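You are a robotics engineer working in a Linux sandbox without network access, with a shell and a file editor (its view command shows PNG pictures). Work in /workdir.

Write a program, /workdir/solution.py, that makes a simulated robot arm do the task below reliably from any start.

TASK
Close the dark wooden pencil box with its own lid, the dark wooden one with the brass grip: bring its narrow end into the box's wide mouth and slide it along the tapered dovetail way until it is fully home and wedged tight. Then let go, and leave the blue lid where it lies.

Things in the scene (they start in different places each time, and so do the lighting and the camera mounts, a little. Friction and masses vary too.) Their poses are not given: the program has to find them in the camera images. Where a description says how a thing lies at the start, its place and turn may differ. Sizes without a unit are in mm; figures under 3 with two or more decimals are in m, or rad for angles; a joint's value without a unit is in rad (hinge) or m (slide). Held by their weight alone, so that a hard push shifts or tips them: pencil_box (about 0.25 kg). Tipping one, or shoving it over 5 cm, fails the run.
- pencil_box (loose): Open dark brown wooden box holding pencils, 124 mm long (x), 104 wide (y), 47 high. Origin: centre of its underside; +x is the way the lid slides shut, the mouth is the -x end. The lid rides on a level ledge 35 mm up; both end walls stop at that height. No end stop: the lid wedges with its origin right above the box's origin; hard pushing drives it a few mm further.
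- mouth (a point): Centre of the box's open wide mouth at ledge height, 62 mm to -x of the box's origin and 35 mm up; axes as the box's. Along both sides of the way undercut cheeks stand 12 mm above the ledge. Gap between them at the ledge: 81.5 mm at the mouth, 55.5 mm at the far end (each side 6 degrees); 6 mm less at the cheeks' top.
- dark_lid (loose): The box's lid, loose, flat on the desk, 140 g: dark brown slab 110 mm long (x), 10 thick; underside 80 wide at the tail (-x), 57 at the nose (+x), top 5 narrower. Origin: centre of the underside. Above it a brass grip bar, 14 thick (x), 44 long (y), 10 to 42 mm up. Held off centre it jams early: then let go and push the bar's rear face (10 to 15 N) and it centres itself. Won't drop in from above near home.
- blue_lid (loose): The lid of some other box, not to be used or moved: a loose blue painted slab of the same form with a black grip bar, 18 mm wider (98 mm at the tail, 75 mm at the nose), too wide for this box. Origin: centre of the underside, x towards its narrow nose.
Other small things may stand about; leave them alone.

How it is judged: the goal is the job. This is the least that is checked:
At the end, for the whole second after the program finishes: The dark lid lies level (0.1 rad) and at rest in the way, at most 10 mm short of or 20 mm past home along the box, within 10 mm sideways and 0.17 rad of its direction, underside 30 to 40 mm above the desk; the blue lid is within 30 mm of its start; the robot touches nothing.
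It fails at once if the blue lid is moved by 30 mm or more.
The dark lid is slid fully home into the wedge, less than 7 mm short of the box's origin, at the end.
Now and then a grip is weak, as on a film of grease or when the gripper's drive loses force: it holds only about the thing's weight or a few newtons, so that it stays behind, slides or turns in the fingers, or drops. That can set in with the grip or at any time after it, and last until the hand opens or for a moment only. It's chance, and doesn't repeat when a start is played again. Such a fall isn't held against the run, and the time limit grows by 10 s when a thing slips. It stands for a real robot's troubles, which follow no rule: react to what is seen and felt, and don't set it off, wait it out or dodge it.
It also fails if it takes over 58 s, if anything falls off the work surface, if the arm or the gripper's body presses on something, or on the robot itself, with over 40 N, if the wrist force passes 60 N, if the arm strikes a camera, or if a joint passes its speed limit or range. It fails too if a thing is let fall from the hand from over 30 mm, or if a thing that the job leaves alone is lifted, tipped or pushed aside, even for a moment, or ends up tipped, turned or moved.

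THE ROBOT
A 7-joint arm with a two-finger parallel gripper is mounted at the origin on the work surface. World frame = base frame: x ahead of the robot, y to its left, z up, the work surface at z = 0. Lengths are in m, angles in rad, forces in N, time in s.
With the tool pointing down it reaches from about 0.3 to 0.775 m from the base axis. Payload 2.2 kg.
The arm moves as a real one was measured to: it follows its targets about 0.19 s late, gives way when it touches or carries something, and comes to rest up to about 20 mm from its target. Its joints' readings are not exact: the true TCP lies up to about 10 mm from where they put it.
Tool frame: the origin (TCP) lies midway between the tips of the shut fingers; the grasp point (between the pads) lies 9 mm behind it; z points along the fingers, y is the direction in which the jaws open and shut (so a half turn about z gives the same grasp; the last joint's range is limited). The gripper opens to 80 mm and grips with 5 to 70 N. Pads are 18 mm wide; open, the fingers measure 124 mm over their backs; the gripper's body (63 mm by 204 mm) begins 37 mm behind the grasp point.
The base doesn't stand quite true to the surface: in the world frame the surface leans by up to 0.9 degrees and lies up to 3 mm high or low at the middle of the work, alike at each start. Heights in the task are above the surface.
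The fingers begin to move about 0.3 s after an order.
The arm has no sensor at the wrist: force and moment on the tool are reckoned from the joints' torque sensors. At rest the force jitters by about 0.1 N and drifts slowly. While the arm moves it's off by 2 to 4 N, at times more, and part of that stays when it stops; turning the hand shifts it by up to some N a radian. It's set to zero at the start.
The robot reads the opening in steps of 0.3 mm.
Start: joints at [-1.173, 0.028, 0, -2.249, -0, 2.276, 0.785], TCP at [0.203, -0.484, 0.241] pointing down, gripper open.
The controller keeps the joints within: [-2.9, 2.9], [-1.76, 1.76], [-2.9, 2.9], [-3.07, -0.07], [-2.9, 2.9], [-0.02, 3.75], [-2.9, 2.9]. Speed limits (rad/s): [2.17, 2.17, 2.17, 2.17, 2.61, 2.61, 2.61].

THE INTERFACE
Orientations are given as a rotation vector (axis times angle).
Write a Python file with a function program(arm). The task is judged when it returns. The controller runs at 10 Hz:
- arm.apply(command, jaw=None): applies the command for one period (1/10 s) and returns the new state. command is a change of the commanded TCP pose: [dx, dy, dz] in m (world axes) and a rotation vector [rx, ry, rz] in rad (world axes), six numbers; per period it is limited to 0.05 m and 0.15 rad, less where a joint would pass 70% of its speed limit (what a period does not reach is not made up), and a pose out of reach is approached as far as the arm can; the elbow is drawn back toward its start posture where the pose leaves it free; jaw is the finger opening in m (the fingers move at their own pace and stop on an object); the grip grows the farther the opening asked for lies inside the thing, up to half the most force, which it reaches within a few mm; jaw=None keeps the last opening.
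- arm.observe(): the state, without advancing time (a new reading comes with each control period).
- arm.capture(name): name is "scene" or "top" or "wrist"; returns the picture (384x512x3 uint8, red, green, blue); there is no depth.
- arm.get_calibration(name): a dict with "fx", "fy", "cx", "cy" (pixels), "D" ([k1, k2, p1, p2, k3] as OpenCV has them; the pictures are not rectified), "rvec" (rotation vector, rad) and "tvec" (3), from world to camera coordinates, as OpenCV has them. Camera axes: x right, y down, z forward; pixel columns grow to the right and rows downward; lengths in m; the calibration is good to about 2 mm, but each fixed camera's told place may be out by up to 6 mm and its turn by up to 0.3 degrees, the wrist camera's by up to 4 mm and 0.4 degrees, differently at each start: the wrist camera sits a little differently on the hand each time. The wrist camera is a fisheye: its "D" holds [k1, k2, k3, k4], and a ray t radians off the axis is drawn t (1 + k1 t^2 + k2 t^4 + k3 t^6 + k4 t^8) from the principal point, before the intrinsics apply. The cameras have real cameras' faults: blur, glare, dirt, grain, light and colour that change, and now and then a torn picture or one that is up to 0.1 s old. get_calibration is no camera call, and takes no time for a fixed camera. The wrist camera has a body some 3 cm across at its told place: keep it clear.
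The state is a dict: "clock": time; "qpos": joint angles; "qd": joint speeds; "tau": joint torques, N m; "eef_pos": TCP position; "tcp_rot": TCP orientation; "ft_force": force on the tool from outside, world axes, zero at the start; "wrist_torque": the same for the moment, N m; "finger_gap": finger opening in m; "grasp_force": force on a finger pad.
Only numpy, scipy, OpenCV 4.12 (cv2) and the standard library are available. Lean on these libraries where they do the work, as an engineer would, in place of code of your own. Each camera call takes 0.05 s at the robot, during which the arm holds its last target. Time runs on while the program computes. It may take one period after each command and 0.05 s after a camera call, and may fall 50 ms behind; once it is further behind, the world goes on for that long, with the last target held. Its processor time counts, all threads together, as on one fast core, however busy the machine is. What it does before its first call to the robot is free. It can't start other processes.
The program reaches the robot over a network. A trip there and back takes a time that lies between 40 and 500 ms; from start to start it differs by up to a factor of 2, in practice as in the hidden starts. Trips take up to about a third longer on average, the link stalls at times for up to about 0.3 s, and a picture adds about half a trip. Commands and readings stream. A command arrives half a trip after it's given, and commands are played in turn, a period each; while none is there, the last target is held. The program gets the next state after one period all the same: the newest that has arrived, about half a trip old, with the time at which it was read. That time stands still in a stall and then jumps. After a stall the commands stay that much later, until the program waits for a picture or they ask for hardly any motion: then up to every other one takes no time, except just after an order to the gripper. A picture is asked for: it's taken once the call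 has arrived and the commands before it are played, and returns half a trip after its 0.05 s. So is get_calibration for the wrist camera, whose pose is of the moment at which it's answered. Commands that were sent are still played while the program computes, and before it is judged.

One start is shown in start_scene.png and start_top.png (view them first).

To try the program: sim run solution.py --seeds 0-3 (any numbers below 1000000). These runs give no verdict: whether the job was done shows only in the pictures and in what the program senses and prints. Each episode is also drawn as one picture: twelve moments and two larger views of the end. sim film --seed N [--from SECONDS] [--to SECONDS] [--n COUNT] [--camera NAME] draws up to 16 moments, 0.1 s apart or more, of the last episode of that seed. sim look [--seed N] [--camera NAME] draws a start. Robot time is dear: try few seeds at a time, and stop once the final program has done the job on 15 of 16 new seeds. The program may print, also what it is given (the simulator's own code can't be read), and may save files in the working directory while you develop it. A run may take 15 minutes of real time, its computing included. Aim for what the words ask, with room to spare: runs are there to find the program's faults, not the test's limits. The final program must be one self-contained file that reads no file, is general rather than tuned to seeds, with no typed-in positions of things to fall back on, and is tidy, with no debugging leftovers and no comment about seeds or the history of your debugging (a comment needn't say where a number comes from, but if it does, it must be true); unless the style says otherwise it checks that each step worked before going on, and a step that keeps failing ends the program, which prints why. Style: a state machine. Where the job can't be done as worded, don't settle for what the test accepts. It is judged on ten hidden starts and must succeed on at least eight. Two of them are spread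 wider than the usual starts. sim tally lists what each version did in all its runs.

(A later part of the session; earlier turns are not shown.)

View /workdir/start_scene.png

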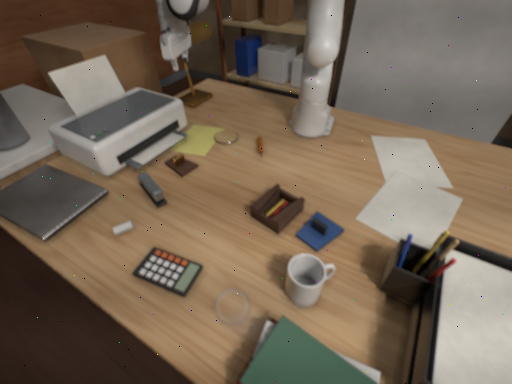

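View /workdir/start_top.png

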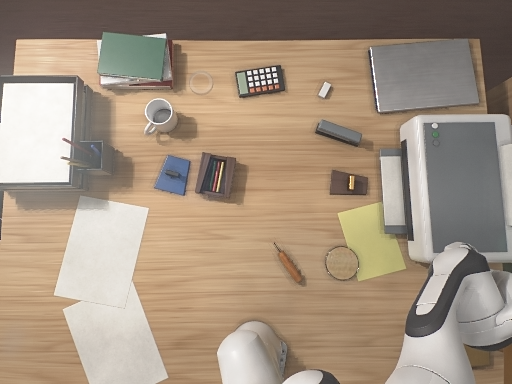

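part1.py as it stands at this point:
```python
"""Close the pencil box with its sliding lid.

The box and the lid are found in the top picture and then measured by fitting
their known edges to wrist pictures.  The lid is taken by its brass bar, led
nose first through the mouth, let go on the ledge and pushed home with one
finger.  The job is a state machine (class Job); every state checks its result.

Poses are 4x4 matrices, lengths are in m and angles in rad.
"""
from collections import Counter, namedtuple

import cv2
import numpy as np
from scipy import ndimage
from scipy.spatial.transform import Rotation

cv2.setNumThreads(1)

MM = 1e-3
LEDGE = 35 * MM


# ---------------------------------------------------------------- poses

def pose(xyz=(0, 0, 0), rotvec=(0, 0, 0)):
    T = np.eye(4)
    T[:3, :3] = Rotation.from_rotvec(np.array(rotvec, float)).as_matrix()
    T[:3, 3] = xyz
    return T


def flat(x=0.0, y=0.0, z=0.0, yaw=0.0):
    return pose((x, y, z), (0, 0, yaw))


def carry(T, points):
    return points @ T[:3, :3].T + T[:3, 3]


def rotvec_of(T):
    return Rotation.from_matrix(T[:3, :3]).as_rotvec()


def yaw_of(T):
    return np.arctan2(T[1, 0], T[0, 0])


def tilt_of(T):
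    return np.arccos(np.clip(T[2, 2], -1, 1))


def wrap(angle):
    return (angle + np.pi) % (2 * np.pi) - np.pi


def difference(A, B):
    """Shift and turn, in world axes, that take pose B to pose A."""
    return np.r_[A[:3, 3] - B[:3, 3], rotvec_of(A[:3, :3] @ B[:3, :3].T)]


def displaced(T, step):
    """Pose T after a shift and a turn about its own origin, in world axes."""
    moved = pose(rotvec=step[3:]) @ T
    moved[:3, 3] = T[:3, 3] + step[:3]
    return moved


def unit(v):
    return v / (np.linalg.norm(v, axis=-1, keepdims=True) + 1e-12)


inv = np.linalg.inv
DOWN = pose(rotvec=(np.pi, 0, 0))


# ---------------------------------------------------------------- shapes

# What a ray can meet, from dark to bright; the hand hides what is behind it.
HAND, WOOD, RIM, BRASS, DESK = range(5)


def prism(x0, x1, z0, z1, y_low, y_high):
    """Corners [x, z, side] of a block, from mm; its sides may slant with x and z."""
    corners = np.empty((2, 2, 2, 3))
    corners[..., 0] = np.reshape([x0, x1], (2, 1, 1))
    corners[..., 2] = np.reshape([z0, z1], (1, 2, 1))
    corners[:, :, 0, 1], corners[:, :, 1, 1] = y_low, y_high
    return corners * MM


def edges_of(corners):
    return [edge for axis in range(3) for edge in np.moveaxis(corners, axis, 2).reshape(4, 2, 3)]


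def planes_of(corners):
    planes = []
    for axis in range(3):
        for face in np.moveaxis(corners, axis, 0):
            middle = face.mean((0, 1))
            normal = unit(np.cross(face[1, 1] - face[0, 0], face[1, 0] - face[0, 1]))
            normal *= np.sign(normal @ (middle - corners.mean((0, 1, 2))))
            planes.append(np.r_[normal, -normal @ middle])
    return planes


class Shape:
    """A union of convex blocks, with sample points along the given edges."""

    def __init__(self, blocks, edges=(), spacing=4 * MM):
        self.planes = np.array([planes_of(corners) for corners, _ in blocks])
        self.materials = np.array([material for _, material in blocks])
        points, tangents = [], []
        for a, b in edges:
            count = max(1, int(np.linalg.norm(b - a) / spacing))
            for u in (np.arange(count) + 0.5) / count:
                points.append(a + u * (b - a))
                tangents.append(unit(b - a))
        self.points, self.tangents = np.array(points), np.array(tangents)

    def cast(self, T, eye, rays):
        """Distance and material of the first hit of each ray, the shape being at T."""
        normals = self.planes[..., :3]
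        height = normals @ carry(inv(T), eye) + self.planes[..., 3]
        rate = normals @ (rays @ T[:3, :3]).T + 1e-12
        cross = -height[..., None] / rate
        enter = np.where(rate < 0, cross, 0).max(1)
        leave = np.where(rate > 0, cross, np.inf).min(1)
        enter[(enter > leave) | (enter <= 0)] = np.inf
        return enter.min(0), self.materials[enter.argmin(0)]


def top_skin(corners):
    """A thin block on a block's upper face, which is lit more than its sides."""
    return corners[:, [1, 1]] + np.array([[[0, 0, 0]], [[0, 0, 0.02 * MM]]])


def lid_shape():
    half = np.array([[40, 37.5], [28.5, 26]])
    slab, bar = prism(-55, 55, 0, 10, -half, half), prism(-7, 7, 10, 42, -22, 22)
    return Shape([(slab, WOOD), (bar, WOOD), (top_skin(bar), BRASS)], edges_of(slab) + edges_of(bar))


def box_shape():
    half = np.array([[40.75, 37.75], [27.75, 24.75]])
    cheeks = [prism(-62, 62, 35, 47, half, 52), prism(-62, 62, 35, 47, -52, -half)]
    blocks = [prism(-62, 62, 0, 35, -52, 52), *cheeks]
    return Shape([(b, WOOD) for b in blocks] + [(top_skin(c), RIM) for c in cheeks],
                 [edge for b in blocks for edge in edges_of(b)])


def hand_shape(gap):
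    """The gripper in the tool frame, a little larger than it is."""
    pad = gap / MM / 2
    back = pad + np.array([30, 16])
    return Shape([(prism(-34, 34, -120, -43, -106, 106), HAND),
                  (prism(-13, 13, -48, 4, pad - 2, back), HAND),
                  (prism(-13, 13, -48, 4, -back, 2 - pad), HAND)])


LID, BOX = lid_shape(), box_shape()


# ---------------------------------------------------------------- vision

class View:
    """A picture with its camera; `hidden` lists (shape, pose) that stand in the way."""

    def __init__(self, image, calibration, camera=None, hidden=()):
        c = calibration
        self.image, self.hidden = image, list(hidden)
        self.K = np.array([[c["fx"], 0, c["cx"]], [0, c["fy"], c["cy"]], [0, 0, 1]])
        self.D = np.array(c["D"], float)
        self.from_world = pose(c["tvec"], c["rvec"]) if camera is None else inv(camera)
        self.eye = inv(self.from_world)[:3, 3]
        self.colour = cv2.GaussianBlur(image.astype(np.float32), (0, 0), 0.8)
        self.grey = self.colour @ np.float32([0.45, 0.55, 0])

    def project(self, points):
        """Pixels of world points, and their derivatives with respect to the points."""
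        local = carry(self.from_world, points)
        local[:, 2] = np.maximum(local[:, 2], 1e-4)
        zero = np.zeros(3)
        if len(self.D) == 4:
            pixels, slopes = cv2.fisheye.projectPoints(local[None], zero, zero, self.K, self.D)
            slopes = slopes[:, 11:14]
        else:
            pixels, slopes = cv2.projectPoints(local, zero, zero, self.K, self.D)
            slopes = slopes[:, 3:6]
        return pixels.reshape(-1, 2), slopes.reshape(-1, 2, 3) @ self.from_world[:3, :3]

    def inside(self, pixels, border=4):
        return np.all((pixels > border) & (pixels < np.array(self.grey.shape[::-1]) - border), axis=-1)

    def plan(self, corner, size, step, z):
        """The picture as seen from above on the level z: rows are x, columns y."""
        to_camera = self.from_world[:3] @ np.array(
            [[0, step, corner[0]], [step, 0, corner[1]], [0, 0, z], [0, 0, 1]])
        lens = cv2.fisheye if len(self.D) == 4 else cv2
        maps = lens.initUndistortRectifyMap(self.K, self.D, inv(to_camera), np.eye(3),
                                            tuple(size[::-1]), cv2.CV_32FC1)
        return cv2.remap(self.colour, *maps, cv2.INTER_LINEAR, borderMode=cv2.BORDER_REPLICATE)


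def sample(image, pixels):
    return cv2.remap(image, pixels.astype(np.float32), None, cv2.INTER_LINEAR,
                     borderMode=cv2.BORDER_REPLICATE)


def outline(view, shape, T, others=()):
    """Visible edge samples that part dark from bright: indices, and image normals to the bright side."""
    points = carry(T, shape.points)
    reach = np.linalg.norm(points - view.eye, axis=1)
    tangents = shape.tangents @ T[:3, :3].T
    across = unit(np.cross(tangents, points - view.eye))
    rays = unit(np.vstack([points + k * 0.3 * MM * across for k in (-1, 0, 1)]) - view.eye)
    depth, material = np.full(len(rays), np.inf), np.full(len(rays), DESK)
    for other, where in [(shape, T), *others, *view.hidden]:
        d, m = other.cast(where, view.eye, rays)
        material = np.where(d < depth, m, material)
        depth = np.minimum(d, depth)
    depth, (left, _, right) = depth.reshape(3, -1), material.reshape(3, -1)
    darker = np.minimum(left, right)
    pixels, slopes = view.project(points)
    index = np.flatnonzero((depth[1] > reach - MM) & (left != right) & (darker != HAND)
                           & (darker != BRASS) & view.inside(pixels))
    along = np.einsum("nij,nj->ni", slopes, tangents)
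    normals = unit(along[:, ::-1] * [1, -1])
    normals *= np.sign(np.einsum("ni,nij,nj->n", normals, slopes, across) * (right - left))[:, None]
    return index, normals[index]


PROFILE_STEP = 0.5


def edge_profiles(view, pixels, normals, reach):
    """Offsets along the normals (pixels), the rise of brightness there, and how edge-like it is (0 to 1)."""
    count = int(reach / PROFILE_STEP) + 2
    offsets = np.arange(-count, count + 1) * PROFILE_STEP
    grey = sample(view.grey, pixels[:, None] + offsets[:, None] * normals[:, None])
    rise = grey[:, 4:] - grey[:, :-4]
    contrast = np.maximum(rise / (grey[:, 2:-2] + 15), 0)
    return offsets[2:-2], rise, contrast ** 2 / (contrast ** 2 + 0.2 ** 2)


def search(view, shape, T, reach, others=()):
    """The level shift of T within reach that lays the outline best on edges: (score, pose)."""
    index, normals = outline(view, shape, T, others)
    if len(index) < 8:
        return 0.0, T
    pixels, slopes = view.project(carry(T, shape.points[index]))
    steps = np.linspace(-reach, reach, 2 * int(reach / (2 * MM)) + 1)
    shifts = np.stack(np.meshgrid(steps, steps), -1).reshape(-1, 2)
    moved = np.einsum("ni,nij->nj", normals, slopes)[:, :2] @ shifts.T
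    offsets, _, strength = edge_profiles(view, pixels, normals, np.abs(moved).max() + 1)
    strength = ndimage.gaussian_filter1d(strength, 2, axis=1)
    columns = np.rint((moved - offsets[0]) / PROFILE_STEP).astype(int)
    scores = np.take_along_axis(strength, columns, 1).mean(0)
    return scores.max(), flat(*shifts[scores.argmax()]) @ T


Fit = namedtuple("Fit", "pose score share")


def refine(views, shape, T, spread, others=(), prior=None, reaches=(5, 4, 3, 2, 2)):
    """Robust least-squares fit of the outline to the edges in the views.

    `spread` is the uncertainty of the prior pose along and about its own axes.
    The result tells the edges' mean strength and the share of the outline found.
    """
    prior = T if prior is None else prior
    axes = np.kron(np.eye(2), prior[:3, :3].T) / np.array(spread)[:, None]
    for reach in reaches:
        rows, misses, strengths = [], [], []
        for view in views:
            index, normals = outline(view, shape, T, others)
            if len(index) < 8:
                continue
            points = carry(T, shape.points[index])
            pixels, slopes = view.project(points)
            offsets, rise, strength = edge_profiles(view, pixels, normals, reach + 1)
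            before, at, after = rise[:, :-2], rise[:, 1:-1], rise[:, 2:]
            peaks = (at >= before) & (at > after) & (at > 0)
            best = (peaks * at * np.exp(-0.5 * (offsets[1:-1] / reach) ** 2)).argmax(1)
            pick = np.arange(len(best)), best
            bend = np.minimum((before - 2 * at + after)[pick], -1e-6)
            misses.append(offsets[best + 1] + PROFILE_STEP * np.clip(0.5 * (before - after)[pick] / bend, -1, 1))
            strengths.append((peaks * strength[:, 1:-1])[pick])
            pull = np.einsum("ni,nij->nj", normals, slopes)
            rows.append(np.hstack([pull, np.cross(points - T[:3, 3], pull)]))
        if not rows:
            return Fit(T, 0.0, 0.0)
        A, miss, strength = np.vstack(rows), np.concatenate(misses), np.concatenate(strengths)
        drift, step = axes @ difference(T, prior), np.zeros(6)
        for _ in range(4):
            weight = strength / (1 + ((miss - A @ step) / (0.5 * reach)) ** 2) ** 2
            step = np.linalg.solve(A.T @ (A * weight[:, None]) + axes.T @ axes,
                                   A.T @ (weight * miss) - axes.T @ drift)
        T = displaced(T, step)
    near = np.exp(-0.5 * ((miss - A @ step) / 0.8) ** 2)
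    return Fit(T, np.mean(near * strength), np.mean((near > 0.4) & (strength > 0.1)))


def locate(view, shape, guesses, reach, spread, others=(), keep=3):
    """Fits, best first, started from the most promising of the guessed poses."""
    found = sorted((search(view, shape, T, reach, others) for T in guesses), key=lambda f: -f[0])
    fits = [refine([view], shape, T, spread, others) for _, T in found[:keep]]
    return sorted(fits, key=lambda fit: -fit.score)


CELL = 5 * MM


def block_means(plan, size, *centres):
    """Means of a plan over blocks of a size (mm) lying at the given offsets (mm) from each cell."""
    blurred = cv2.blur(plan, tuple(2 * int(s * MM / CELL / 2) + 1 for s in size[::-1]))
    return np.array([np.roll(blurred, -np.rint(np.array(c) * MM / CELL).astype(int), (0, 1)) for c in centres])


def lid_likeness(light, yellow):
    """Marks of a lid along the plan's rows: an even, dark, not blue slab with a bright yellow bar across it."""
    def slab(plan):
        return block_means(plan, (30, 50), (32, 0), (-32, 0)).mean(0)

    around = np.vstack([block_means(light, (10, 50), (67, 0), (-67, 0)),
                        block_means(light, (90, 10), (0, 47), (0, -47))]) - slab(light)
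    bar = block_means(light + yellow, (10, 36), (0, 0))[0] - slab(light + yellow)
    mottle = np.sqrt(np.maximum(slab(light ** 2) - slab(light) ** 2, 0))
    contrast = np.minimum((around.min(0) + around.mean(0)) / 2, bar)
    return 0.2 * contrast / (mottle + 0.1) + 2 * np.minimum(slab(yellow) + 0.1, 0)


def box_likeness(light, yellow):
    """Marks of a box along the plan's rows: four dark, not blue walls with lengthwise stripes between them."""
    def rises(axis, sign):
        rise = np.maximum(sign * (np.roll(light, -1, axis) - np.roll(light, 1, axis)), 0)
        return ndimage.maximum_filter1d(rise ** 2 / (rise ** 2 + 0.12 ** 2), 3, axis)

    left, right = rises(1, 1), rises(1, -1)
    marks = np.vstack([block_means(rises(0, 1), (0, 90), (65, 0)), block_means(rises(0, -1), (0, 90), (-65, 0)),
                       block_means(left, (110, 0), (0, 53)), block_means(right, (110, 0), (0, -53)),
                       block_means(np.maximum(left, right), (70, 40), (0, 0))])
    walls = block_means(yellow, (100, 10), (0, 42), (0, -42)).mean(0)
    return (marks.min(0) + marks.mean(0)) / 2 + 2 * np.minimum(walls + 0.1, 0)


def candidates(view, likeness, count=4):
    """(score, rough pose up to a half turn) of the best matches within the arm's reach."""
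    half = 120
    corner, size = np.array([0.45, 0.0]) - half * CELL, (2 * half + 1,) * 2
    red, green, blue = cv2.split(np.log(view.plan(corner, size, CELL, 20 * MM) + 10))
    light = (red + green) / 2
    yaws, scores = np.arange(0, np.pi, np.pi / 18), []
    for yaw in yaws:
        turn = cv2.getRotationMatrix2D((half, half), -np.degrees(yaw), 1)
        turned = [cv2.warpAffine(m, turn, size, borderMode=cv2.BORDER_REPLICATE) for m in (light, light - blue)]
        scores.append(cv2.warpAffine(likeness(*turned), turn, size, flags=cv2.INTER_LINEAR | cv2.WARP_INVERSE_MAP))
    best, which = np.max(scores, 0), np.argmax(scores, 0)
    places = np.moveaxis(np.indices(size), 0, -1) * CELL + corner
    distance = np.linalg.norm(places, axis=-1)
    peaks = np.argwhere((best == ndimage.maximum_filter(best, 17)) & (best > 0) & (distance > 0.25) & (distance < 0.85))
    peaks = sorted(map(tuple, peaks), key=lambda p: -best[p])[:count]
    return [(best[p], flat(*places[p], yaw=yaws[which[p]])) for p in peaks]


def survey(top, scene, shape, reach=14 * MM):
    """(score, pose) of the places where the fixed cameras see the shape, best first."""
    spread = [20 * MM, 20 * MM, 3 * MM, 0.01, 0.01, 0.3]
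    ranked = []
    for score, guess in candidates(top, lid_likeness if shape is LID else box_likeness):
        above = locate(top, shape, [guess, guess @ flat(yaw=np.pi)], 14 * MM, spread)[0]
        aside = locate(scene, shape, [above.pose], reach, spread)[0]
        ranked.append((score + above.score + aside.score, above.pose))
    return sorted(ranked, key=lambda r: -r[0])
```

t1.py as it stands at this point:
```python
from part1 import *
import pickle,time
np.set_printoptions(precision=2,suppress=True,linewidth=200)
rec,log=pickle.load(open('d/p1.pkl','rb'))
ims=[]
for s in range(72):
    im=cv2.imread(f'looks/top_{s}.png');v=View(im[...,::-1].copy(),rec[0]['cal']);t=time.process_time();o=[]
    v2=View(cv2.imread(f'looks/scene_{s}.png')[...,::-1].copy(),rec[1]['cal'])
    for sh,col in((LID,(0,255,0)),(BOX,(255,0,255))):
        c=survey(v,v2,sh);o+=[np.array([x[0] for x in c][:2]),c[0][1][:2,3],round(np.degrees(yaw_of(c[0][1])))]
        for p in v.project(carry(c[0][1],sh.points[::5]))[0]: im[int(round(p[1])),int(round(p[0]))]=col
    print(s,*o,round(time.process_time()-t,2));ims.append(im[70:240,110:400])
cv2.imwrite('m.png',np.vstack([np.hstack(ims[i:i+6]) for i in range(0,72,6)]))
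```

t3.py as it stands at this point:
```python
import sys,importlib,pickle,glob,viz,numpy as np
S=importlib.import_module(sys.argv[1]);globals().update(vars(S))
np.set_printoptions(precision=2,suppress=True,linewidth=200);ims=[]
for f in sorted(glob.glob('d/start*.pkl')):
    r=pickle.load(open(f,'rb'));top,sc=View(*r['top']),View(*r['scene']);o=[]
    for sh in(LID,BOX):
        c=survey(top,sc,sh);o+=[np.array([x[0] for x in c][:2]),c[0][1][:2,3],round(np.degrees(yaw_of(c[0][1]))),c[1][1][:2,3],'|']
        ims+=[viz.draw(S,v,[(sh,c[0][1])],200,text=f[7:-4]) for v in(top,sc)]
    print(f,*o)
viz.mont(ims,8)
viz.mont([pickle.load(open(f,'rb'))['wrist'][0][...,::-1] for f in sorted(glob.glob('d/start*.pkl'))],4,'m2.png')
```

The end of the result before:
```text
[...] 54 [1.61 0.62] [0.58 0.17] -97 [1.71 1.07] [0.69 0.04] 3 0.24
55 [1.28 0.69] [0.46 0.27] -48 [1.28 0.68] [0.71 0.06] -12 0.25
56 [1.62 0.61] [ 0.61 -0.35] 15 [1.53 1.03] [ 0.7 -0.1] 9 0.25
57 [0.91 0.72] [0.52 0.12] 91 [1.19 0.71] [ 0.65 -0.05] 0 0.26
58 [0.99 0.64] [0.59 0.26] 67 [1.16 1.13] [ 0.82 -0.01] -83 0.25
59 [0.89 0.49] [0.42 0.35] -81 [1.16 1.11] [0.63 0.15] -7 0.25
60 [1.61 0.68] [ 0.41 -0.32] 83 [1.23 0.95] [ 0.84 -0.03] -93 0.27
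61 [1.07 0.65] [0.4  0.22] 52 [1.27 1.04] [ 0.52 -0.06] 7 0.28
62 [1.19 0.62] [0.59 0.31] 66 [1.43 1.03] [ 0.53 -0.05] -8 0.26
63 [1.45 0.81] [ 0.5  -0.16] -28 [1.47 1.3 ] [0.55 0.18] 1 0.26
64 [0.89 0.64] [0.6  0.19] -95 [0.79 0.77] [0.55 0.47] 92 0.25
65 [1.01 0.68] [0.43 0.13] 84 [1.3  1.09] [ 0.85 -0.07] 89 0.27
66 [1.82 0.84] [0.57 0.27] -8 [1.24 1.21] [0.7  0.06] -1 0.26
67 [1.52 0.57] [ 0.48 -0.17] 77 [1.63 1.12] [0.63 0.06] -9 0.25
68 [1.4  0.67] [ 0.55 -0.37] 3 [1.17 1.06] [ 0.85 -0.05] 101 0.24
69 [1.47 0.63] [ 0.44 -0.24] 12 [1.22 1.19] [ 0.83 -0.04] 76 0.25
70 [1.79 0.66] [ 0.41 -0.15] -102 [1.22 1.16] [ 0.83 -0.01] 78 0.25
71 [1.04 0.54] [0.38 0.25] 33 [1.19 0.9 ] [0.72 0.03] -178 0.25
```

```bash
cd /workdir; python3 - <<'E'
s=open('part1.py').read()
a=s.index('def survey')
s=s[:a]+'''def brownness(view, shape, T):
    """0 to 1: whether the shape's upper wooden faces are as red as the desk, unlike grey or blue things."""
    spots = [(x, y, 10) for x in (-45, -30, 30, 45) for y in (-18, 0, 18)] if shape is LID else \\
            [(x, y, 47) for x in range(-50, 60, 10) for y in (-44, 44)]
    ring = [(140 * np.cos(a), 140 * np.sin(a), 0) for a in np.arange(0, 2 * np.pi, 0.2)]

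    def redness(points):
        colours = sample(view.colour, view.project(carry(T, np.array(points) * MM))[0][None])[0] + 5
        return np.median(np.log(colours[:, 0] / colours[:, 1]))

    return np.clip((redness(spots) - redness(ring) + 0.08) / 0.12, 0, 1)


def survey(top, scene, shape):
    """(score, pose) of the places where the fixed cameras see the shape, best first."""
    spread = [20 * MM, 20 * MM, 3 * MM, 0.01, 0.01, 0.3]
    ranked = []
    for score, guess in candidates(top, lid_likeness if shape is LID else box_likeness):
        guesses = [guess @ flat(yaw=flip + turn) for flip in (0, np.pi) for turn in (-0.15, 0, 0.15)]
        above = locate(top, shape, guesses, 32 * MM, spread, keep=2)[0]
        aside = locate(scene, shape, [above.pose], 14 * MM, spread)[0]
        colour = brownness(top, shape, above.pose) + brownness(scene, shape, aside.pose)
        ranked.append((0.5 * score + above.score + aside.score + 0.3 * colour, above.pose))
    return sorted(ranked, key=lambda r: -r[0])
'''
s=s.replace('likeness, count=4','likeness, count=6')
open('part1.py','w').write(s)
E
python3 t3.py part1; python3 t1.py | awk '{printf "%s\n",$0}' | cut -c1-90
```

```text
d/start14.pkl [1.92 1.17] [0.44 0.31] -98 [0.74 0.04] | [1.46 0.98] [ 0.7  -0.01] -172 [0.54 0.49] |
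d/start19.pkl [2.25 1.1 ] [0.47 0.31] -10 [-0.04 -0.62] | [1.71 1.03] [0.69 0.15] -18 [ 0.11 -0.46] |
d/start20.pkl [1.8  1.17] [0.51 0.26] 135 [0.49 0.03] | [1.33 1.15] [ 0.86 -0.06] 103 [0.54 0.27] |
d/start27.pkl [2.08 0.91] [ 0.37 -0.23] -102 [ 0.08 -0.55] | [1.22 1.1 ] [ 0.86 -0.  ] 89 [ 0.64 -0.2 ] |
d/start28.pkl [2.03 1.09] [ 0.44 -0.3 ] 13 [ 0.65 -0.04] | [1.57 1.03] [ 0.67 -0.01] -12 [ 0.17 -0.51] |
d/start33.pkl [2.11 1.05] [ 0.46 -0.19] 83 [0.52 0.52] | [1.66 1.18] [0.69 0.07] -10 [0.53 0.48] |
d/start36.pkl [2.08 1.1 ] [ 0.56 -0.31] -7 [ 0.48 -0.12] | [1.79 1.23] [ 0.52 -0.1 ] -4 [ 0.55 -0.34] |
d/start38.pkl [2.   0.87] [0.41 0.23] 155 [ 0.13 -0.58] | [1.04 0.95] [0.43 0.59] 89 [0.4  0.22] |
d/start39.pkl [2.25 1.24] [0.37 0.28] 159 [0.64 0.05] | [1.81 1.06] [0.6  0.07] -8 [0.57 0.47] |
d/start4.pkl [1.72 1.03] [ 0.6  -0.24] 45 [ 0.6  -0.07] | [1.61 1.09] [ 0.62 -0.07] -17 [ 0.16 -0.5 ] |
d/start43.pkl [1.8  1.07] [ 0.46 -0.23] -152 [ 0.57 -0.07] | [1.7 1.1] [ 0.58 -0.06] 13 [ 0.8  -0.02] |
d/start48.pkl [1.87 1.13] [0.44 0.35] 158 [ 0.62 -0.45] | [1.54 0.92] [ 0.7  -0.01] 7 [ 0.12 -0.48] |
d/start49.pkl [1.86 1.24] [ 0.51 -0.36] -100 [ 0.5  -0.08] | [2.06 1.05] [ 0.53 -0.08] -13 [ 0.17 -0.5 ] |
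d/start53.pkl [1.79 0.92] [0.5  0.14] 117 [0.57 0.02] | [1.29 1.03] [ 0.62 -0.02] 31 [0.82 0.02] |
d/start58.pkl [1.94 1.09] [0.6 0.3] 68 [0.53 0.03] | [1.74 1.24] [0.49 0.05] -12 [0.84 0.02] |
d/start62.pkl [1.84 0.8 ] [0.58 0.32] 65 [ 0.05 -0.53] | [1.7  1.14] [ 0.51 -0.05] -8 [0.58 0.32] |
d/start64.pkl [1.76 0.87] [0.61 0.2 ] -96 [0.39 0.6 ] | [0.98 0.82] [0.56 0.48] 90 [ 0.17 -0.54] |
d/start68.pkl [2.1  1.09] [ 0.55 -0.33] 2 [0.54 0.53] | [1.29 1.16] [ 0.87 -0.03] 100 [0.54 0.49] |
d/start69.pkl [1.96 1.11] [ 0.43 -0.23] 13 [0.53 0.52] | [1.63 1.37] [0.61 0.08] 9 [-0.14 -0.2 ] |
d/start71.pkl [1.99 1.32] [0.37 0.28] 32 [0.74 0.1 ] | [1.89 1.31] [0.7 0.1] 5 [0.51 0.49] |
0 [2.32 1.26] [ 0.49 -0.26] 7 [2.02 1.09] [0.72 0.07] -20 0.64
1 [1.98 1.39] [ 0.55 -0.32] -100 [1.85 1.3 ] [0.64 0.01] 12 0.67
2 [2.07 0.95] [ 0.49 -0.25] -26 [1.87 1.13] [0.62 0.05] -18 0.7
3 [1.57 1.01] [ 0.53 -0.35] 59 [1.58 1.08] [ 0.65 -0.14] 1 0.7
4 [1.53 1.15] [ 0.59 -0.26] 44 [1.46 1.11] [ 0.62 -0.09] -18 0.7
5 [2.24 1.44] [0.41 0.15] 33 [1.96 0.99] [0.62 0.11] -8 0.72
6 [1.97 1.24] [0.5  0.28] 19 [1.61 1.27] [ 0.54 -0.04] 14 0.71
7 [1.65 1.17] [ 0.53 -0.34] -31 [1.61 1.09] [0.51 0.11] -13 0.73
8 [1.9  1.36] [0.51 0.29] 126 [1.69 1.15] [ 0.72 -0.03] 9 0.71
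9 [2.07 1.35] [0.55 0.19] -137 [1.88 1.14] [ 0.56 -0.06] 11 0.79
10 [1.9  1.17] [ 0.43 -0.28] -121 [1.72 1.06] [ 0.6  -0.07] -16 0.77
11 [1.47 1.23] [0.43 0.16] 30 [1.7  1.01] [ 0.48 -0.09] -19 0.73
12 [1.98 1.05] [ 0.43 -0.3 ] 56 [1.32 1.3 ] [0.55 0.48] 179 0.7
13 [1.72 1.2 ] [ 0.52 -0.32] 42 [1.57 0.98] [ 0.6  -0.06] -9 0.7
14 [1.28 1.07] [0.48 0.31] -100 [1.28 1.03] [ 0.71 -0.01] 12 0.69
15 [1.54 1.13] [0.44 0.16] -131 [1.65 1.26] [ 0.57 -0.05] -20 0.67
16 [1.59 1.02] [ 0.53 -0.13] 84 [1.51 1.13] [0.63 0.01] -5 0.69
17 [1.99 1.16] [0.51 0.25] 13 [1.3  1.19] [ 0.58 -0.06] 167 0.65
18 [1.56 1.16] [0.5  0.25] 134 [1.57 1.12] [ 0.53 -0.07] -19 0.64
19 [2.25 1.09] [0.47 0.3 ] -10 [1.69 1.01] [0.68 0.14] -18 0.66
20 [1.37 1.23] [0.53 0.27] 134 [1.73 1.05] [0.53 0.06] 1 0.64
21 [1.65 1.07] [0.49 0.26] -136 [1.69 1.21] [0.54 0.06] -16 0.67
22 [1.64 1.3 ] [0.56 0.31] -5 [1.5  0.93] [ 0.51 -0.14] 6 0.68
23 [1.54 1.14] [ 0.44 -0.33] -33 [1.58 1.04] [ 0.7  -0.01] -17 0.7
24 [2.04 1.31] [ 0.44 -0.19] -139 [1.7 1.1] [ 0.67 -0.04] -1 0.73
25 [1.39 1.38] [ 0.42 -0.25] -135 [1.83 0.83] [ 0.71 -0.18] -5 0.69
26 [1.5  1.06] [0.44 0.26] -28 [1.28 1.05] [ 0.85 -0.02] 86 0.69
27 [1.25 0.99] [ 0.38 -0.23] -103 [1.07 1.05] [ 0.18 -0.52] 155 0.67
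28 [1.59 1.05] [ 0.42 -0.32] 11 [1.44 1.21] [ 0.66 -0.06] -19 0.67
29 [1.61 0.98] [ 0.46 -0.18] -96 [1.45 1.09] [0.5  0.01] -8 0.65
30 [1.62 1.16] [0.44 0.21] -168 [1.61 1.25] [0.66 0.08] 5 0.66
31 [1.4  1.06] [ 0.52 -0.19] 44 [2.02 1.17] [ 0.64 -0.03] -3 0.66
32 [1.45 0.94] [0.55 0.28] -173 [1.64 0.86] [ 0.6  -0.04] -6 0.69
33 [1.76 0.93] [ 0.48 -0.21] 81 [1.49 1.18] [0.72 0.05] -11 0.69
34 [1.69 1.34] [0.43 0.23] 40 [1.88 1.12] [0.51 0.04] 4 0.74
35 [2.19 1.36] [0.35 0.24] 159 [1.81 1.27] [ 0.59 -0.11] 18 0.72
36 [1.69 1.2 ] [ 0.56 -0.29] -9 [1.65 0.98] [ 0.52 -0.09] -6 0.74
37 [1.33 1.25] [ 0.39 -0.34] -13 [1.6  1.14] [0.68 0.01] -171 0.73
38 [1.55 1.05] [0.44 0.2 ] 154 [1.02 0.99] [ 0.18 -0.52] 163 0.77
39 [2.27 1.26] [0.38 0.27] 159 [1.77 1.29] [0.61 0.07] -7 0.75
40 [1.68 1.14] [0.42 0.19] -111 [1.75 1.08] [0.57 0.05] -18 0.72
41 [1.81 1.23] [0.42 0.24] -40 [1.79 0.87] [0.71 0.12] 13 0.71
42 [2.05 0.75] [ 0.45 -0.31] -123 [1.62 1.15] [ 0.63 -0.07] 5 0.71
43 [1.82 0.94] [ 0.46 -0.24] -153 [1.41 1.28] [ 0.59 -0.07] 12 0.7
44 [1.63 1.12] [ 0.42 -0.13] 53 [1.48 1.16] [ 0.59 -0.13] 20 0.69
45 [1.44 0.91] [0.38 0.24] -94 [1.37 1.32] [0.53 0.13] 7 0.7
46 [1.49 1.24] [ 0.5  -0.18] -140 [1.63 1.31] [ 0.66 -0.08] 4 0.71
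47 [2.09 1.17] [ 0.62 -0.19] 99 [1.68 1.02] [0.63 0.06] -15 0.68
48 [1.48 1.02] [0.46 0.33] 156 [1.25 1.02] [ 0.71 -0.05] 180 0.69
49 [1.44 1.31] [ 0.51 -0.37] -99 [1.85 1.3 ] [ 0.53 -0.1 ] 168 0.68
50 [1.68 1.28] [ 0.52 -0.22] -157 [1.77 1.19] [0.56 0.07] 19 0.71
51 [1.7  1.14] [0.39 0.28] -18 [1.42 1.16] [ 0.57 -0.13] -13 0.72
52 [2.1  1.13] [ 0.42 -0.17] -4 [1.68 1.12] [ 0.59 -0.07] -20 0.69
53 [1.77 1.1 ] [0.52 0.16] 118 [1.3  1.04] [0.65 0.  ] 31 0.7
54 [2.06 1.2 ] [0.58 0.17] -97 [1.93 1.39] [0.69 0.04] 3 0.7
55 [1.46 1.12] [0.46 0.27] -48 [1.41 1.04] [0.71 0.06] -12 0.71
56 [1.77 1.  ] [ 0.61 -0.35] 15 [1.52 1.28] [ 0.7 -0.1] 9 0.7
57 [1.4  0.95] [0.52 0.12] 91 [1.42 0.92] [ 0.65 -0.05] 0 0.72
58 [1.5  0.96] [0.59 0.26] 67 [1.46 1.35] [0.48 0.02] -13 0.7
59 [1.29 0.95] [0.42 0.35] -81 [1.5  1.18] [0.63 0.15] -7 0.67
60 [1.92 1.23] [ 0.41 -0.32] 83 [1.29 1.12] [ 0.5  -0.07] 16 0.68
61 [1.49 1.18] [0.4  0.22] 52 [1.23 1.12] [ 0.52 -0.06] 7 0.7
62 [1.63 0.97] [0.59 0.31] 66 [1.7  1.11] [ 0.53 -0.05] -8 0.7
63 [1.62 1.39] [ 0.5  -0.16] -28 [1.72 1.33] [0.55 0.18] 1 0.7
64 [1.38 1.02] [0.6  0.19] -95 [0.95 0.93] [0.55 0.47] 92 0.72
65 [1.47 1.17] [0.43 0.13] 84 [1.32 1.3 ] [ 0.61 -0.03] -13 0.69
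66 [2.08 1.24] [0.57 0.27] -8 [1.62 1.16] [0.7  0.08] 5 0.7
67 [1.85 1.12] [ 0.48 -0.17] 77 [1.81 1.12] [0.63 0.06] -9 0.68
68 [1.73 1.02] [ 0.55 -0.37] 3 [1.37 1.22] [0.61 0.02] 6 0.7
69 [1.89 1.13] [ 0.44 -0.24] 12 [1.57 1.24] [0.62 0.07] 9 0.72
70 [2.15 1.1 ] [ 0.41 -0.15] -102 [1.97 1.13] [0.57 0.12] 18 0.72
71 [1.46 1.16] [0.38 0.25] 33 [1.67 1.18] [0.71 0.07] 5 0.73
```

```bash
cd /workdir; cat > t4.py <<'E'
from part1 import *
import part1 as S,pickle,viz
np.set_printoptions(precision=3,suppress=True,linewidth=200);ims=[]
for s in (20,27,38,64,68,14):
    r=pickle.load(open(f'd/start{s}.pkl','rb'));top,sc=View(*r['top']),View(*r['scene'])
    corner=np.array([.45,0])-.6;pl=top.plan(corner,(241,241),CELL,.02);R,G,B=cv2.split(np.log(pl+10));L=(R+G)/2
    m=box_likeness(L,L-B)
    ims+=[cv2.resize(x[100:230,50:190],None,fx=3,fy=3) for x in (pl[...,::-1].astype(np.uint8),cv2.applyColorMap(np.clip(m*255,0,255).astype(np.uint8),2))]
    print(s,[(round(float(a),2),T[:2,3],round(np.degrees(yaw_of(T)))) for a,T in candidates(top,box_likeness)][:4])
viz.mont(ims,4)
E
python3 t4.py
```

View /workdir/m.png

```text
20 [(0.81, array([ 0.84 , -0.055]), 90), (0.65, array([0.52, 0.49]), 50), (0.6, array([0.525, 0.045]), 130), (0.5, array([ 0.16, -0.6 ]), 100)]
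27 [(0.77, array([0.845, 0.   ]), 90), (0.65, array([0.545, 0.5  ]), 0), (0.64, array([ 0.64, -0.18]), 30), (0.56, array([ 0.19 , -0.595]), 100)]
38 [(0.6, array([0.54, 0.51]), 0), (0.53, array([ 0.455, -0.26 ]), 20), (0.5, array([0.765, 0.355]), 130), (0.45, array([0.41 , 0.215]), 170)]
64 [(0.54, array([0.56 , 0.495]), 90), (0.51, array([ 0.46 , -0.265]), 50), (0.43, array([ 0.15 , -0.555]), 0), (0.42, array([ 0.215, -0.595]), 100)]
68 [(0.78, array([0.845, 0.005]), 100), (0.63, array([0.535, 0.51 ]), 20), (0.53, array([0.75, 0.3 ]), 120), (0.51, array([ 0.55 , -0.345]), 70)]
14 [(0.73, array([0.7  , 0.015]), 10), (0.49, array([0.53 , 0.515]), 0), (0.48, array([ 0.44, -0.27]), 30), (0.47, array([ 0.135, -0.555]), 0)]
```

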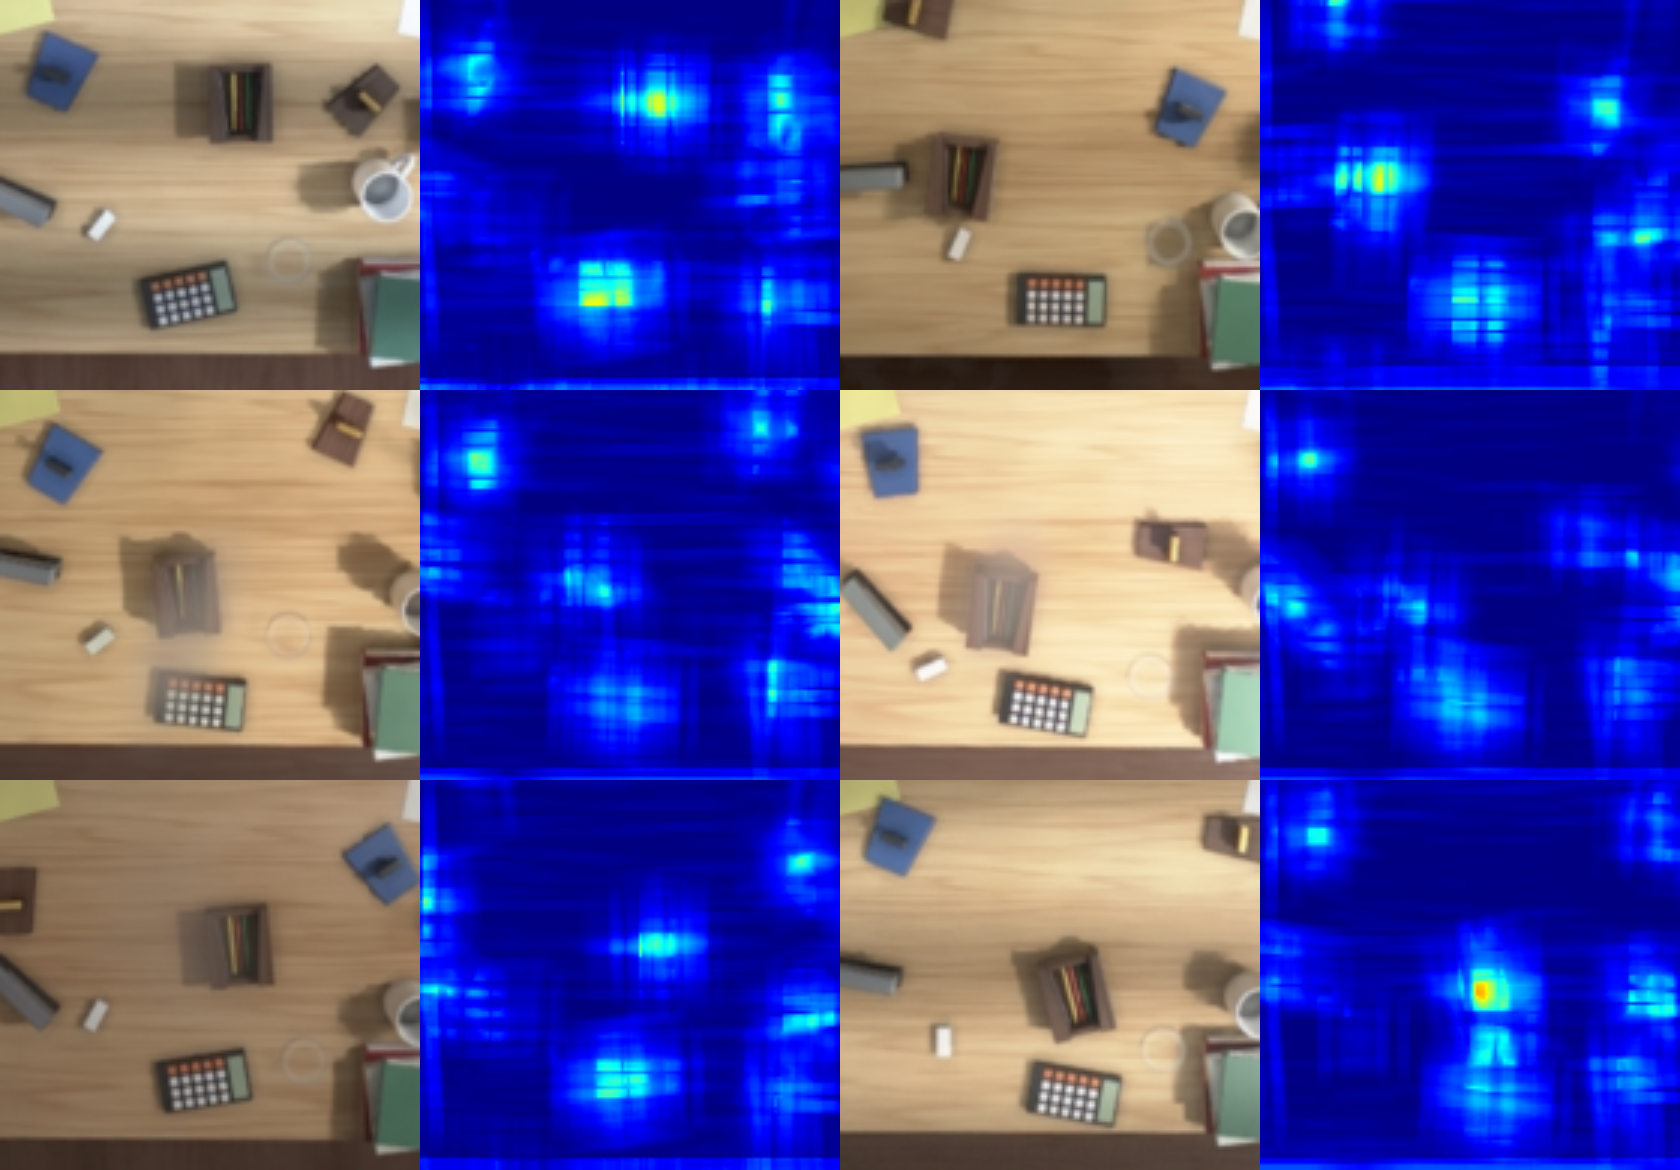

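```bash
cd /workdir; python3 - <<'E'
s=open('part1.py').read()
a=s.index('CELL = 5 * MM')
s=s[:a]+'''def block_means(plan, size, *centres):
    """Means of a plan over blocks of a size (mm) lying at the given offsets (mm) from each cell."""
    blurred = cv2.blur(plan, tuple(2 * int(s * MM / CELL / 2) + 1 for s in size[::-1]))
    return np.array([np.roll(blurred, -np.rint(np.array(c) * MM / CELL).astype(int), (0, 1)) for c in centres])


def lid_likeness(light, yellow):
    """Marks of a lid along the plan's rows: an even, dark, not blue slab with a bright yellow bar across it."""
    def slab(plan):
        return block_means(plan, (30, 50), (32, 0), (-32, 0)).mean(0)

    around = np.vstack([block_means(light, (10, 50), (67, 0), (-67, 0)),
                        block_means(light, (90, 10), (0, 47), (0, -47))]) - slab(light)
    bar = block_means(light + yellow, (10, 36), (0, 0))[0] - slab(light + yellow)
    mottle = np.sqrt(np.maximum(slab(light ** 2) - slab(light) ** 2, 0))
    contrast = np.minimum((around.min(0) + around.mean(0)) / 2, bar)
    return 0.2 * contrast / (mottle + 0.1) + 2 * np.minimum(slab(yellow) + 0.1, 0)


def lid_map(view):
    """The best likeness to the lid, over all its turns, at each cell of the plan."""
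    red, green, blue = cv2.split(np.log(view.plan(20 * MM) + 10))
    light, scores = (red + green) / 2, []
    for degrees in range(0, 180, 15):
        turn = cv2.getRotationMatrix2D(tuple(np.array(light.shape) / 2), degrees, 1)
        turned = [cv2.warpAffine(m, turn, m.shape, borderMode=cv2.BORDER_REPLICATE) for m in (light, light - blue)]
        scores.append(cv2.warpAffine(lid_likeness(*turned), cv2.invertAffineTransform(turn), light.shape))
    return np.max(scores, 0)


def wood_map(view):
    """The share of a box-sized patch that is darker than the desk, as red, and less yellow than its shadows."""
    plan = view.plan(25 * MM)
    desk = cv2.medianBlur(plan.astype(np.uint8), 61)
    red, green, blue = cv2.split(np.log((cv2.blur(plan, (3, 3)) + 5) / (desk + 5.0)))
    wood = (np.clip(-green / 0.35, 0, 1) * np.clip((red + blue - 2 * green) / 0.12, 0, 1)
            * np.clip((red - green + 0.06) / 0.08, 0, 1))
    return block_means(wood, (110, 110), (0, 0))[0]


def survey(views, shape, likeness, count=3):
    """Poses of the shape at the highest peaks of a plan of likeness, the best supported first."""
    peaks = np.argwhere((likeness == ndimage.maximum_filter(likeness, 17)) & (likeness > 0.05) & WITHIN_REACH)
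    spread, ranked = [20 * MM, 20 * MM, 3 * MM, 0.01, 0.01, 0.3], []
    for peak in sorted(map(tuple, peaks), key=lambda p: -likeness[p])[:count]:
        guesses = [flat(*PLACES[peak], yaw=yaw) for yaw in np.arange(0, 2 * np.pi, np.pi / 12)]
        for fit in locate(views[0], shape, guesses, 24 * MM, spread):
            support = sum(locate(view, shape, [fit.pose], 14 * MM, spread)[0].score for view in views[1:])
            ranked.append(fit._replace(score=likeness[peak] + fit.score + support))
    ranked.sort(key=lambda fit: -fit.score)
    return [fit for i, fit in enumerate(ranked) if all(distance(fit.pose, f.pose) > 0.06 for f in ranked[:i])]
'''
a=s.index('    def plan(');b=s.index('def sample(')
s=s[:a]+'''    def plan(self, z, image=None):
        """The picture, or another of its size, laid on the cells of PLACES at the level z."""
        x, y = PLACES[0, 0]
        to_camera = self.from_world[:3] @ np.array([[0, CELL, x], [CELL, 0, y], [0, 0, z], [0, 0, 1]])
        lens = cv2.fisheye if len(self.D) == 4 else cv2
        maps = lens.initUndistortRectifyMap(self.K, self.D, inv(to_camera), np.eye(3), PLACES.shape[:2], cv2.CV_32FC1)
        return cv2.remap(self.colour if image is None else image, *maps, cv2.INTER_LINEAR,
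                         borderMode=cv2.BORDER_REPLICATE)


'''+s[b:]
s=s.replace('''class View:''','''# Plans are square maps of the work surface: rows are x, columns are y.
CELL = 5 * MM
PLACES = np.moveaxis(np.indices((241, 241)), 0, -1) * CELL + [-0.15, -0.6]
WITHIN_REACH = (np.abs(np.linalg.norm(PLACES, axis=-1) - 0.55) < 0.3) & (PLACES[..., 0] > 0.1)


class View:''')
s=s.replace('''def displaced''','''def distance(A, B):
    return np.linalg.norm(A[:3, 3] - B[:3, 3])


def displaced''')
s=s.replace('[0.45, 0.55, 0]','[0.3, 0.9, -0.2]')
open('part1.py','w').write(s)
for f in('t1.py','t3.py'):
    t=open(f).read()
    t=t.replace('survey(v,v2,sh)','[(f.score,f.pose) for f in survey([v,v2],sh,lid_map(v) if sh is LID else (wood_map(v)+wood_map(v2))/2)]*2').replace('survey(top,sc,sh)','[(f.score,f.pose) for f in survey([top,sc],sh,lid_map(top) if sh is LID else (wood_map(top)+wood_map(sc))/2)]*2')
    open(f,'w').write(t)
E
python3 t3.py part1; python3 t1.py
```

```text
d/start14.pkl [1.52 0.61] [0.44 0.31] -98 [0.66 0.03] | [1.41 0.69] [0.7  0.04] 14 [ 0.37 -0.43] |
d/start19.pkl [1.95 0.55] [0.47 0.31] -10 [0.45 0.59] | [1.5 0.8] [0.69 0.15] -18 [0.47 0.34] |
d/start20.pkl [1.45 0.72] [0.51 0.26] 135 [0.52 0.52] | [1.49 0.74] [0.52 0.05] 1 [0.54 0.27] |
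d/start27.pkl [1.7  0.53] [ 0.37 -0.23] -102 [0.72 0.28] | [1.34 0.7 ] [ 0.64 -0.15] -8 [ 0.36 -0.21] |
d/start28.pkl [1.8  0.85] [ 0.44 -0.3 ] 13 [ 0.66 -0.02] | [1.42 0.79] [ 0.67 -0.01] -13 [ 0.44 -0.29] |
d/start33.pkl [1.77 0.7 ] [ 0.46 -0.19] 83 [0.52 0.52] | [1.45 0.67] [0.69 0.07] -10 [ 0.48 -0.19] |
d/start36.pkl [1.77 0.75] [ 0.56 -0.31] -7 [ 0.49 -0.1 ] | [1.61 0.85] [ 0.52 -0.1 ] -4 [ 0.57 -0.3 ] |
d/start38.pkl [1.69 0.47] [0.41 0.23] 155 [ 0.63 -0.05] | [0.81 0.64] [0.4  0.22] 155 [ 0.69 -0.07] |
d/start39.pkl [1.9  0.78] [0.37 0.28] 159 [0.63 0.05] | [1.63 0.77] [0.6  0.07] -8 [0.36 0.27] |
d/start4.pkl [1.3  0.53] [ 0.6  -0.24] 45 [0.72 0.32] | [1.45 0.58] [ 0.62 -0.07] -17 [ 0.35 -0.43] |
d/start43.pkl [1.45 0.59] [ 0.46 -0.23] -152 [ 0.55 -0.07] | [1.45 0.71] [ 0.58 -0.06] 13 [ 0.44 -0.23] |
d/start48.pkl [1.48 0.62] [0.44 0.35] 158 [0.73 0.25] | [1.37 0.73] [ 0.7  -0.01] 7 [0.48 0.36] |
d/start49.pkl [1.39 0.73] [ 0.51 -0.36] -100 [0.53 0.53] | [1.79 0.66] [ 0.53 -0.08] -13 [ 0.52 -0.33] |
d/start53.pkl [1.36 0.44] [0.5  0.14] 117 [0.32 0.58] | [1.1  0.72] [0.6  0.02] -175 [0.49 0.14] |
d/start58.pkl [1.44 0.8 ] [0.6 0.3] 68 [0.54 0.52] | [1.59 0.84] [0.49 0.05] -12 [0.6  0.31] |
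d/start62.pkl [1.42 0.68] [0.58 0.32] 65 [0.51 0.52] | [1.5 0.8] [ 0.51 -0.05] -8 [0.58 0.32] |
d/start64.pkl [1.29 0.69] [0.61 0.2 ] -96 [0.55 0.53] | [1.29 0.87] [ 0.71 -0.08] -7 [0.62 0.2 ] |
d/start68.pkl [1.79 0.74] [ 0.55 -0.33] 2 [0.53 0.53] | [1.31 0.74] [0.62 0.05] 5 [ 0.53 -0.35] |
d/start69.pkl [1.54 0.75] [ 0.43 -0.23] 14 [0.62 0.09] | [1.41 0.67] [0.61 0.08] 9 [ 0.42 -0.22] |
d/start71.pkl [1.56 0.67] [0.37 0.28] 32 [0.67 0.08] | [1.59 0.75] [0.7 0.1] 5 [0.37 0.27] |
0 [2.11 0.94] [ 0.49 -0.26] 7 [1.55 0.71] [0.72 0.07] -20 0.42
1 [1.66 0.94] [ 0.55 -0.32] -100 [1.66 0.86] [0.64 0.01] 12 0.41
2 [1.73 0.6 ] [ 0.49 -0.25] -26 [1.59 0.74] [0.62 0.05] -18 0.41
3 [1.25 0.47] [ 0.53 -0.35] 59 [1.3  0.72] [ 0.65 -0.14] 1 0.41
4 [1.12 0.49] [ 0.59 -0.26] 44 [1.25 0.52] [ 0.62 -0.09] -18 0.41
5 [1.82 0.93] [0.41 0.15] 33 [1.66 0.75] [0.62 0.11] -8 0.41
6 [1.59 0.84] [0.5  0.28] 19 [1.21 0.74] [ 0.54 -0.04] 14 0.41
7 [1.27 0.86] [ 0.53 -0.34] -31 [1.32 0.69] [0.51 0.11] -13 0.41
8 [1.46 0.86] [0.51 0.29] 126 [1.36 0.83] [ 0.72 -0.03] 9 0.39
9 [1.63 0.91] [0.56 0.19] -137 [1.65 0.85] [ 0.56 -0.06] 11 0.41
10 [1.61 0.75] [ 0.43 -0.28] -121 [1.32 0.82] [ 0.6  -0.07] -16 0.41
11 [1.03 0.72] [0.43 0.16] 30 [1.46 0.63] [ 0.48 -0.09] -19 0.41
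12 [1.68 0.76] [ 0.43 -0.3 ] 56 [0.84 0.62] [0.49 0.17] -14 0.41
13 [1.38 0.77] [ 0.52 -0.32] 42 [1.32 0.58] [ 0.6  -0.06] -9 0.42
14 [1.02 0.63] [0.48 0.31] -100 [1.04 0.66] [0.73 0.03] -168 0.41
15 [1.23 0.66] [0.44 0.16] -131 [1.42 0.72] [ 0.57 -0.05] -20 0.4
16 [1.24 0.83] [ 0.53 -0.13] 84 [1.33 0.59] [0.63 0.01] -5 0.43
17 [1.65 0.74] [0.51 0.25] 13 [1.33 0.82] [ 0.59 -0.04] -7 0.43
18 [1.16 0.65] [0.5  0.25] 134 [1.4  0.78] [ 0.53 -0.07] -19 0.42
19 [1.96 0.46] [0.47 0.3 ] -11 [1.46 0.79] [0.68 0.14] -18 0.43
20 [1.06 0.85] [0.53 0.27] 134 [1.41 0.72] [0.53 0.06] 1 0.43
21 [1.53 0.97] [0.49 0.26] -136 [1.31 0.55] [0.54 0.06] -16 0.41
22 [1.29 0.83] [0.56 0.31] -5 [1.21 0.82] [ 0.51 -0.14] 6 0.42
23 [1.25 0.91] [ 0.44 -0.33] -33 [1.28 0.61] [ 0.7  -0.01] -17 0.42
24 [1.62 0.81] [ 0.44 -0.19] -139 [1.45 0.75] [ 0.67 -0.04] -1 0.43
25 [1.38 0.72] [ 0.42 -0.25] -135 [1.48 0.69] [ 0.71 -0.18] -5 0.43
26 [1.43 0.74] [0.44 0.26] -28 [1.09 0.7 ] [ 0.56 -0.12] 0 0.42
27 [1.19 0.67] [ 0.38 -0.23] -103 [0.95 0.58] [ 0.66 -0.14] 177 0.43
28 [1.37 0.81] [ 0.42 -0.32] 11 [1.17 0.58] [ 0.66 -0.06] -19 0.42
29 [1.41 0.89] [ 0.46 -0.18] -96 [0.99 0.51] [0.5  0.01] -8 0.43
30 [1.18 0.75] [0.44 0.21] -168 [1.39 0.69] [0.66 0.08] 5 0.45
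31 [1.11 0.69] [ 0.52 -0.19] 44 [1.78 0.69] [ 0.64 -0.03] -3 0.45
32 [1.06 0.57] [0.55 0.28] -173 [1.35 0.63] [ 0.6  -0.04] -6 0.44
33 [1.4 0.7] [ 0.48 -0.21] 81 [1.16 0.74] [0.72 0.05] -11 0.44
34 [1.35 0.86] [0.43 0.23] -151 [1.65 0.93] [0.51 0.04] 4 0.43
35 [1.83 0.9 ] [0.35 0.24] 159 [1.51 0.8 ] [ 0.59 -0.11] 18 0.43
36 [1.35 0.75] [ 0.56 -0.29] -9 [1.2  0.73] [ 0.52 -0.09] -6 0.42
37 [1.24 0.77] [ 0.39 -0.34] -13 [1.42 0.79] [0.68 0.01] 9 0.42
38 [1.3  0.53] [0.44 0.2 ] 154 [0.77 0.71] [0.45 0.22] 59 0.41
39 [1.96 0.79] [0.38 0.27] 159 [1.59 0.84] [0.61 0.07] -7 0.43
40 [1.3  0.73] [0.42 0.19] -111 [1.43 0.76] [0.57 0.05] -18 0.41
41 [1.58 0.8 ] [0.42 0.24] -40 [1.48 0.63] [0.71 0.12] 13 0.42
42 [1.72 0.61] [ 0.45 -0.31] -123 [1.49 0.9 ] [ 0.63 -0.07] 5 0.42
43 [1.45 0.62] [ 0.46 -0.24] -153 [1.21 0.55] [ 0.59 -0.07] 12 0.42
44 [1.38 0.48] [ 0.42 -0.13] 53 [1.14 0.52] [ 0.59 -0.13] 20 0.42
45 [1.   0.46] [0.38 0.24] -94 [1.36 0.83] [0.53 0.12] 18 0.42
46 [1.24 0.69] [ 0.5  -0.18] -140 [1.31 0.77] [ 0.66 -0.08] 4 0.42
47 [1.74 0.9 ] [ 0.62 -0.19] 99 [1.58 0.71] [0.63 0.06] -15 0.43
48 [1.11 0.58] [0.46 0.33] 156 [1.11 0.7 ] [ 0.71 -0.03] 5 0.42
49 [0.97 0.8 ] [ 0.51 -0.37] -99 [1.53 0.62] [ 0.53 -0.1 ] -12 0.41
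50 [1.42 0.71] [ 0.52 -0.22] -157 [1.41 0.75] [0.56 0.07] 19 0.42
51 [1.26 0.67] [0.39 0.28] -18 [1.22 0.8 ] [ 0.57 -0.13] -13 0.43
52 [1.86 0.74] [ 0.42 -0.17] -4 [1.36 0.77] [ 0.59 -0.07] -20 0.42
53 [1.36 0.53] [0.52 0.16] 118 [1.27 0.78] [0.63 0.01] -168 0.42
54 [1.64 0.77] [0.58 0.17] -97 [1.74 0.89] [0.69 0.04] 3 0.43
55 [1.29 0.7 ] [0.46 0.27] -48 [1.15 0.7 ] [0.71 0.06] -12 0.42
56 [1.6  0.59] [ 0.61 -0.35] 15 [1.23 0.7 ] [ 0.7 -0.1] 9 0.42
57 [0.92 0.72] [0.52 0.12] 91 [1.12 0.61] [ 0.65 -0.02] -5 0.43
58 [0.98 0.74] [0.59 0.26] 67 [1.27 0.67] [0.49 0.05] 163 0.43
59 [0.9  0.47] [0.42 0.35] -81 [1.29 0.77] [0.63 0.15] -7 0.42
60 [1.31 0.83] [ 0.41 -0.32] -108 [1.31 0.58] [ 0.51 -0.07] 17 0.42
61 [1.07 0.52] [0.4  0.22] -138 [1.2  0.88] [ 0.52 -0.06] 7 0.42
62 [1.21 0.7 ] [0.59 0.31] 66 [1.47 0.82] [ 0.53 -0.05] -8 0.41
63 [1.46 0.87] [ 0.5  -0.16] -28 [1.4  0.74] [0.55 0.18] 1 0.43
64 [0.96 0.61] [0.6  0.19] -95 [1.07 0.82] [ 0.71 -0.09] -7 0.42
65 [1.17 0.74] [0.43 0.13] 84 [1.18 0.77] [ 0.6  -0.02] -13 0.42
66 [1.82 0.85] [0.57 0.27] -8 [1.48 0.83] [0.7  0.08] 5 0.38
67 [1.53 0.63] [ 0.48 -0.17] 77 [1.45 0.64] [0.63 0.06] -9 0.39
68 [1.42 0.69] [ 0.55 -0.37] 3 [1.14 0.97] [0.61 0.02] 6 0.37
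69 [1.47 0.62] [ 0.44 -0.24] 12 [1.27 0.67] [0.62 0.07] 9 0.4
70 [1.81 0.77] [ 0.41 -0.15] -102 [1.68 0.91] [0.57 0.12] 18 0.38
71 [1.03 0.68] [0.38 0.25] 33 [1.3  0.58] [0.71 0.07] 5 0.39
```

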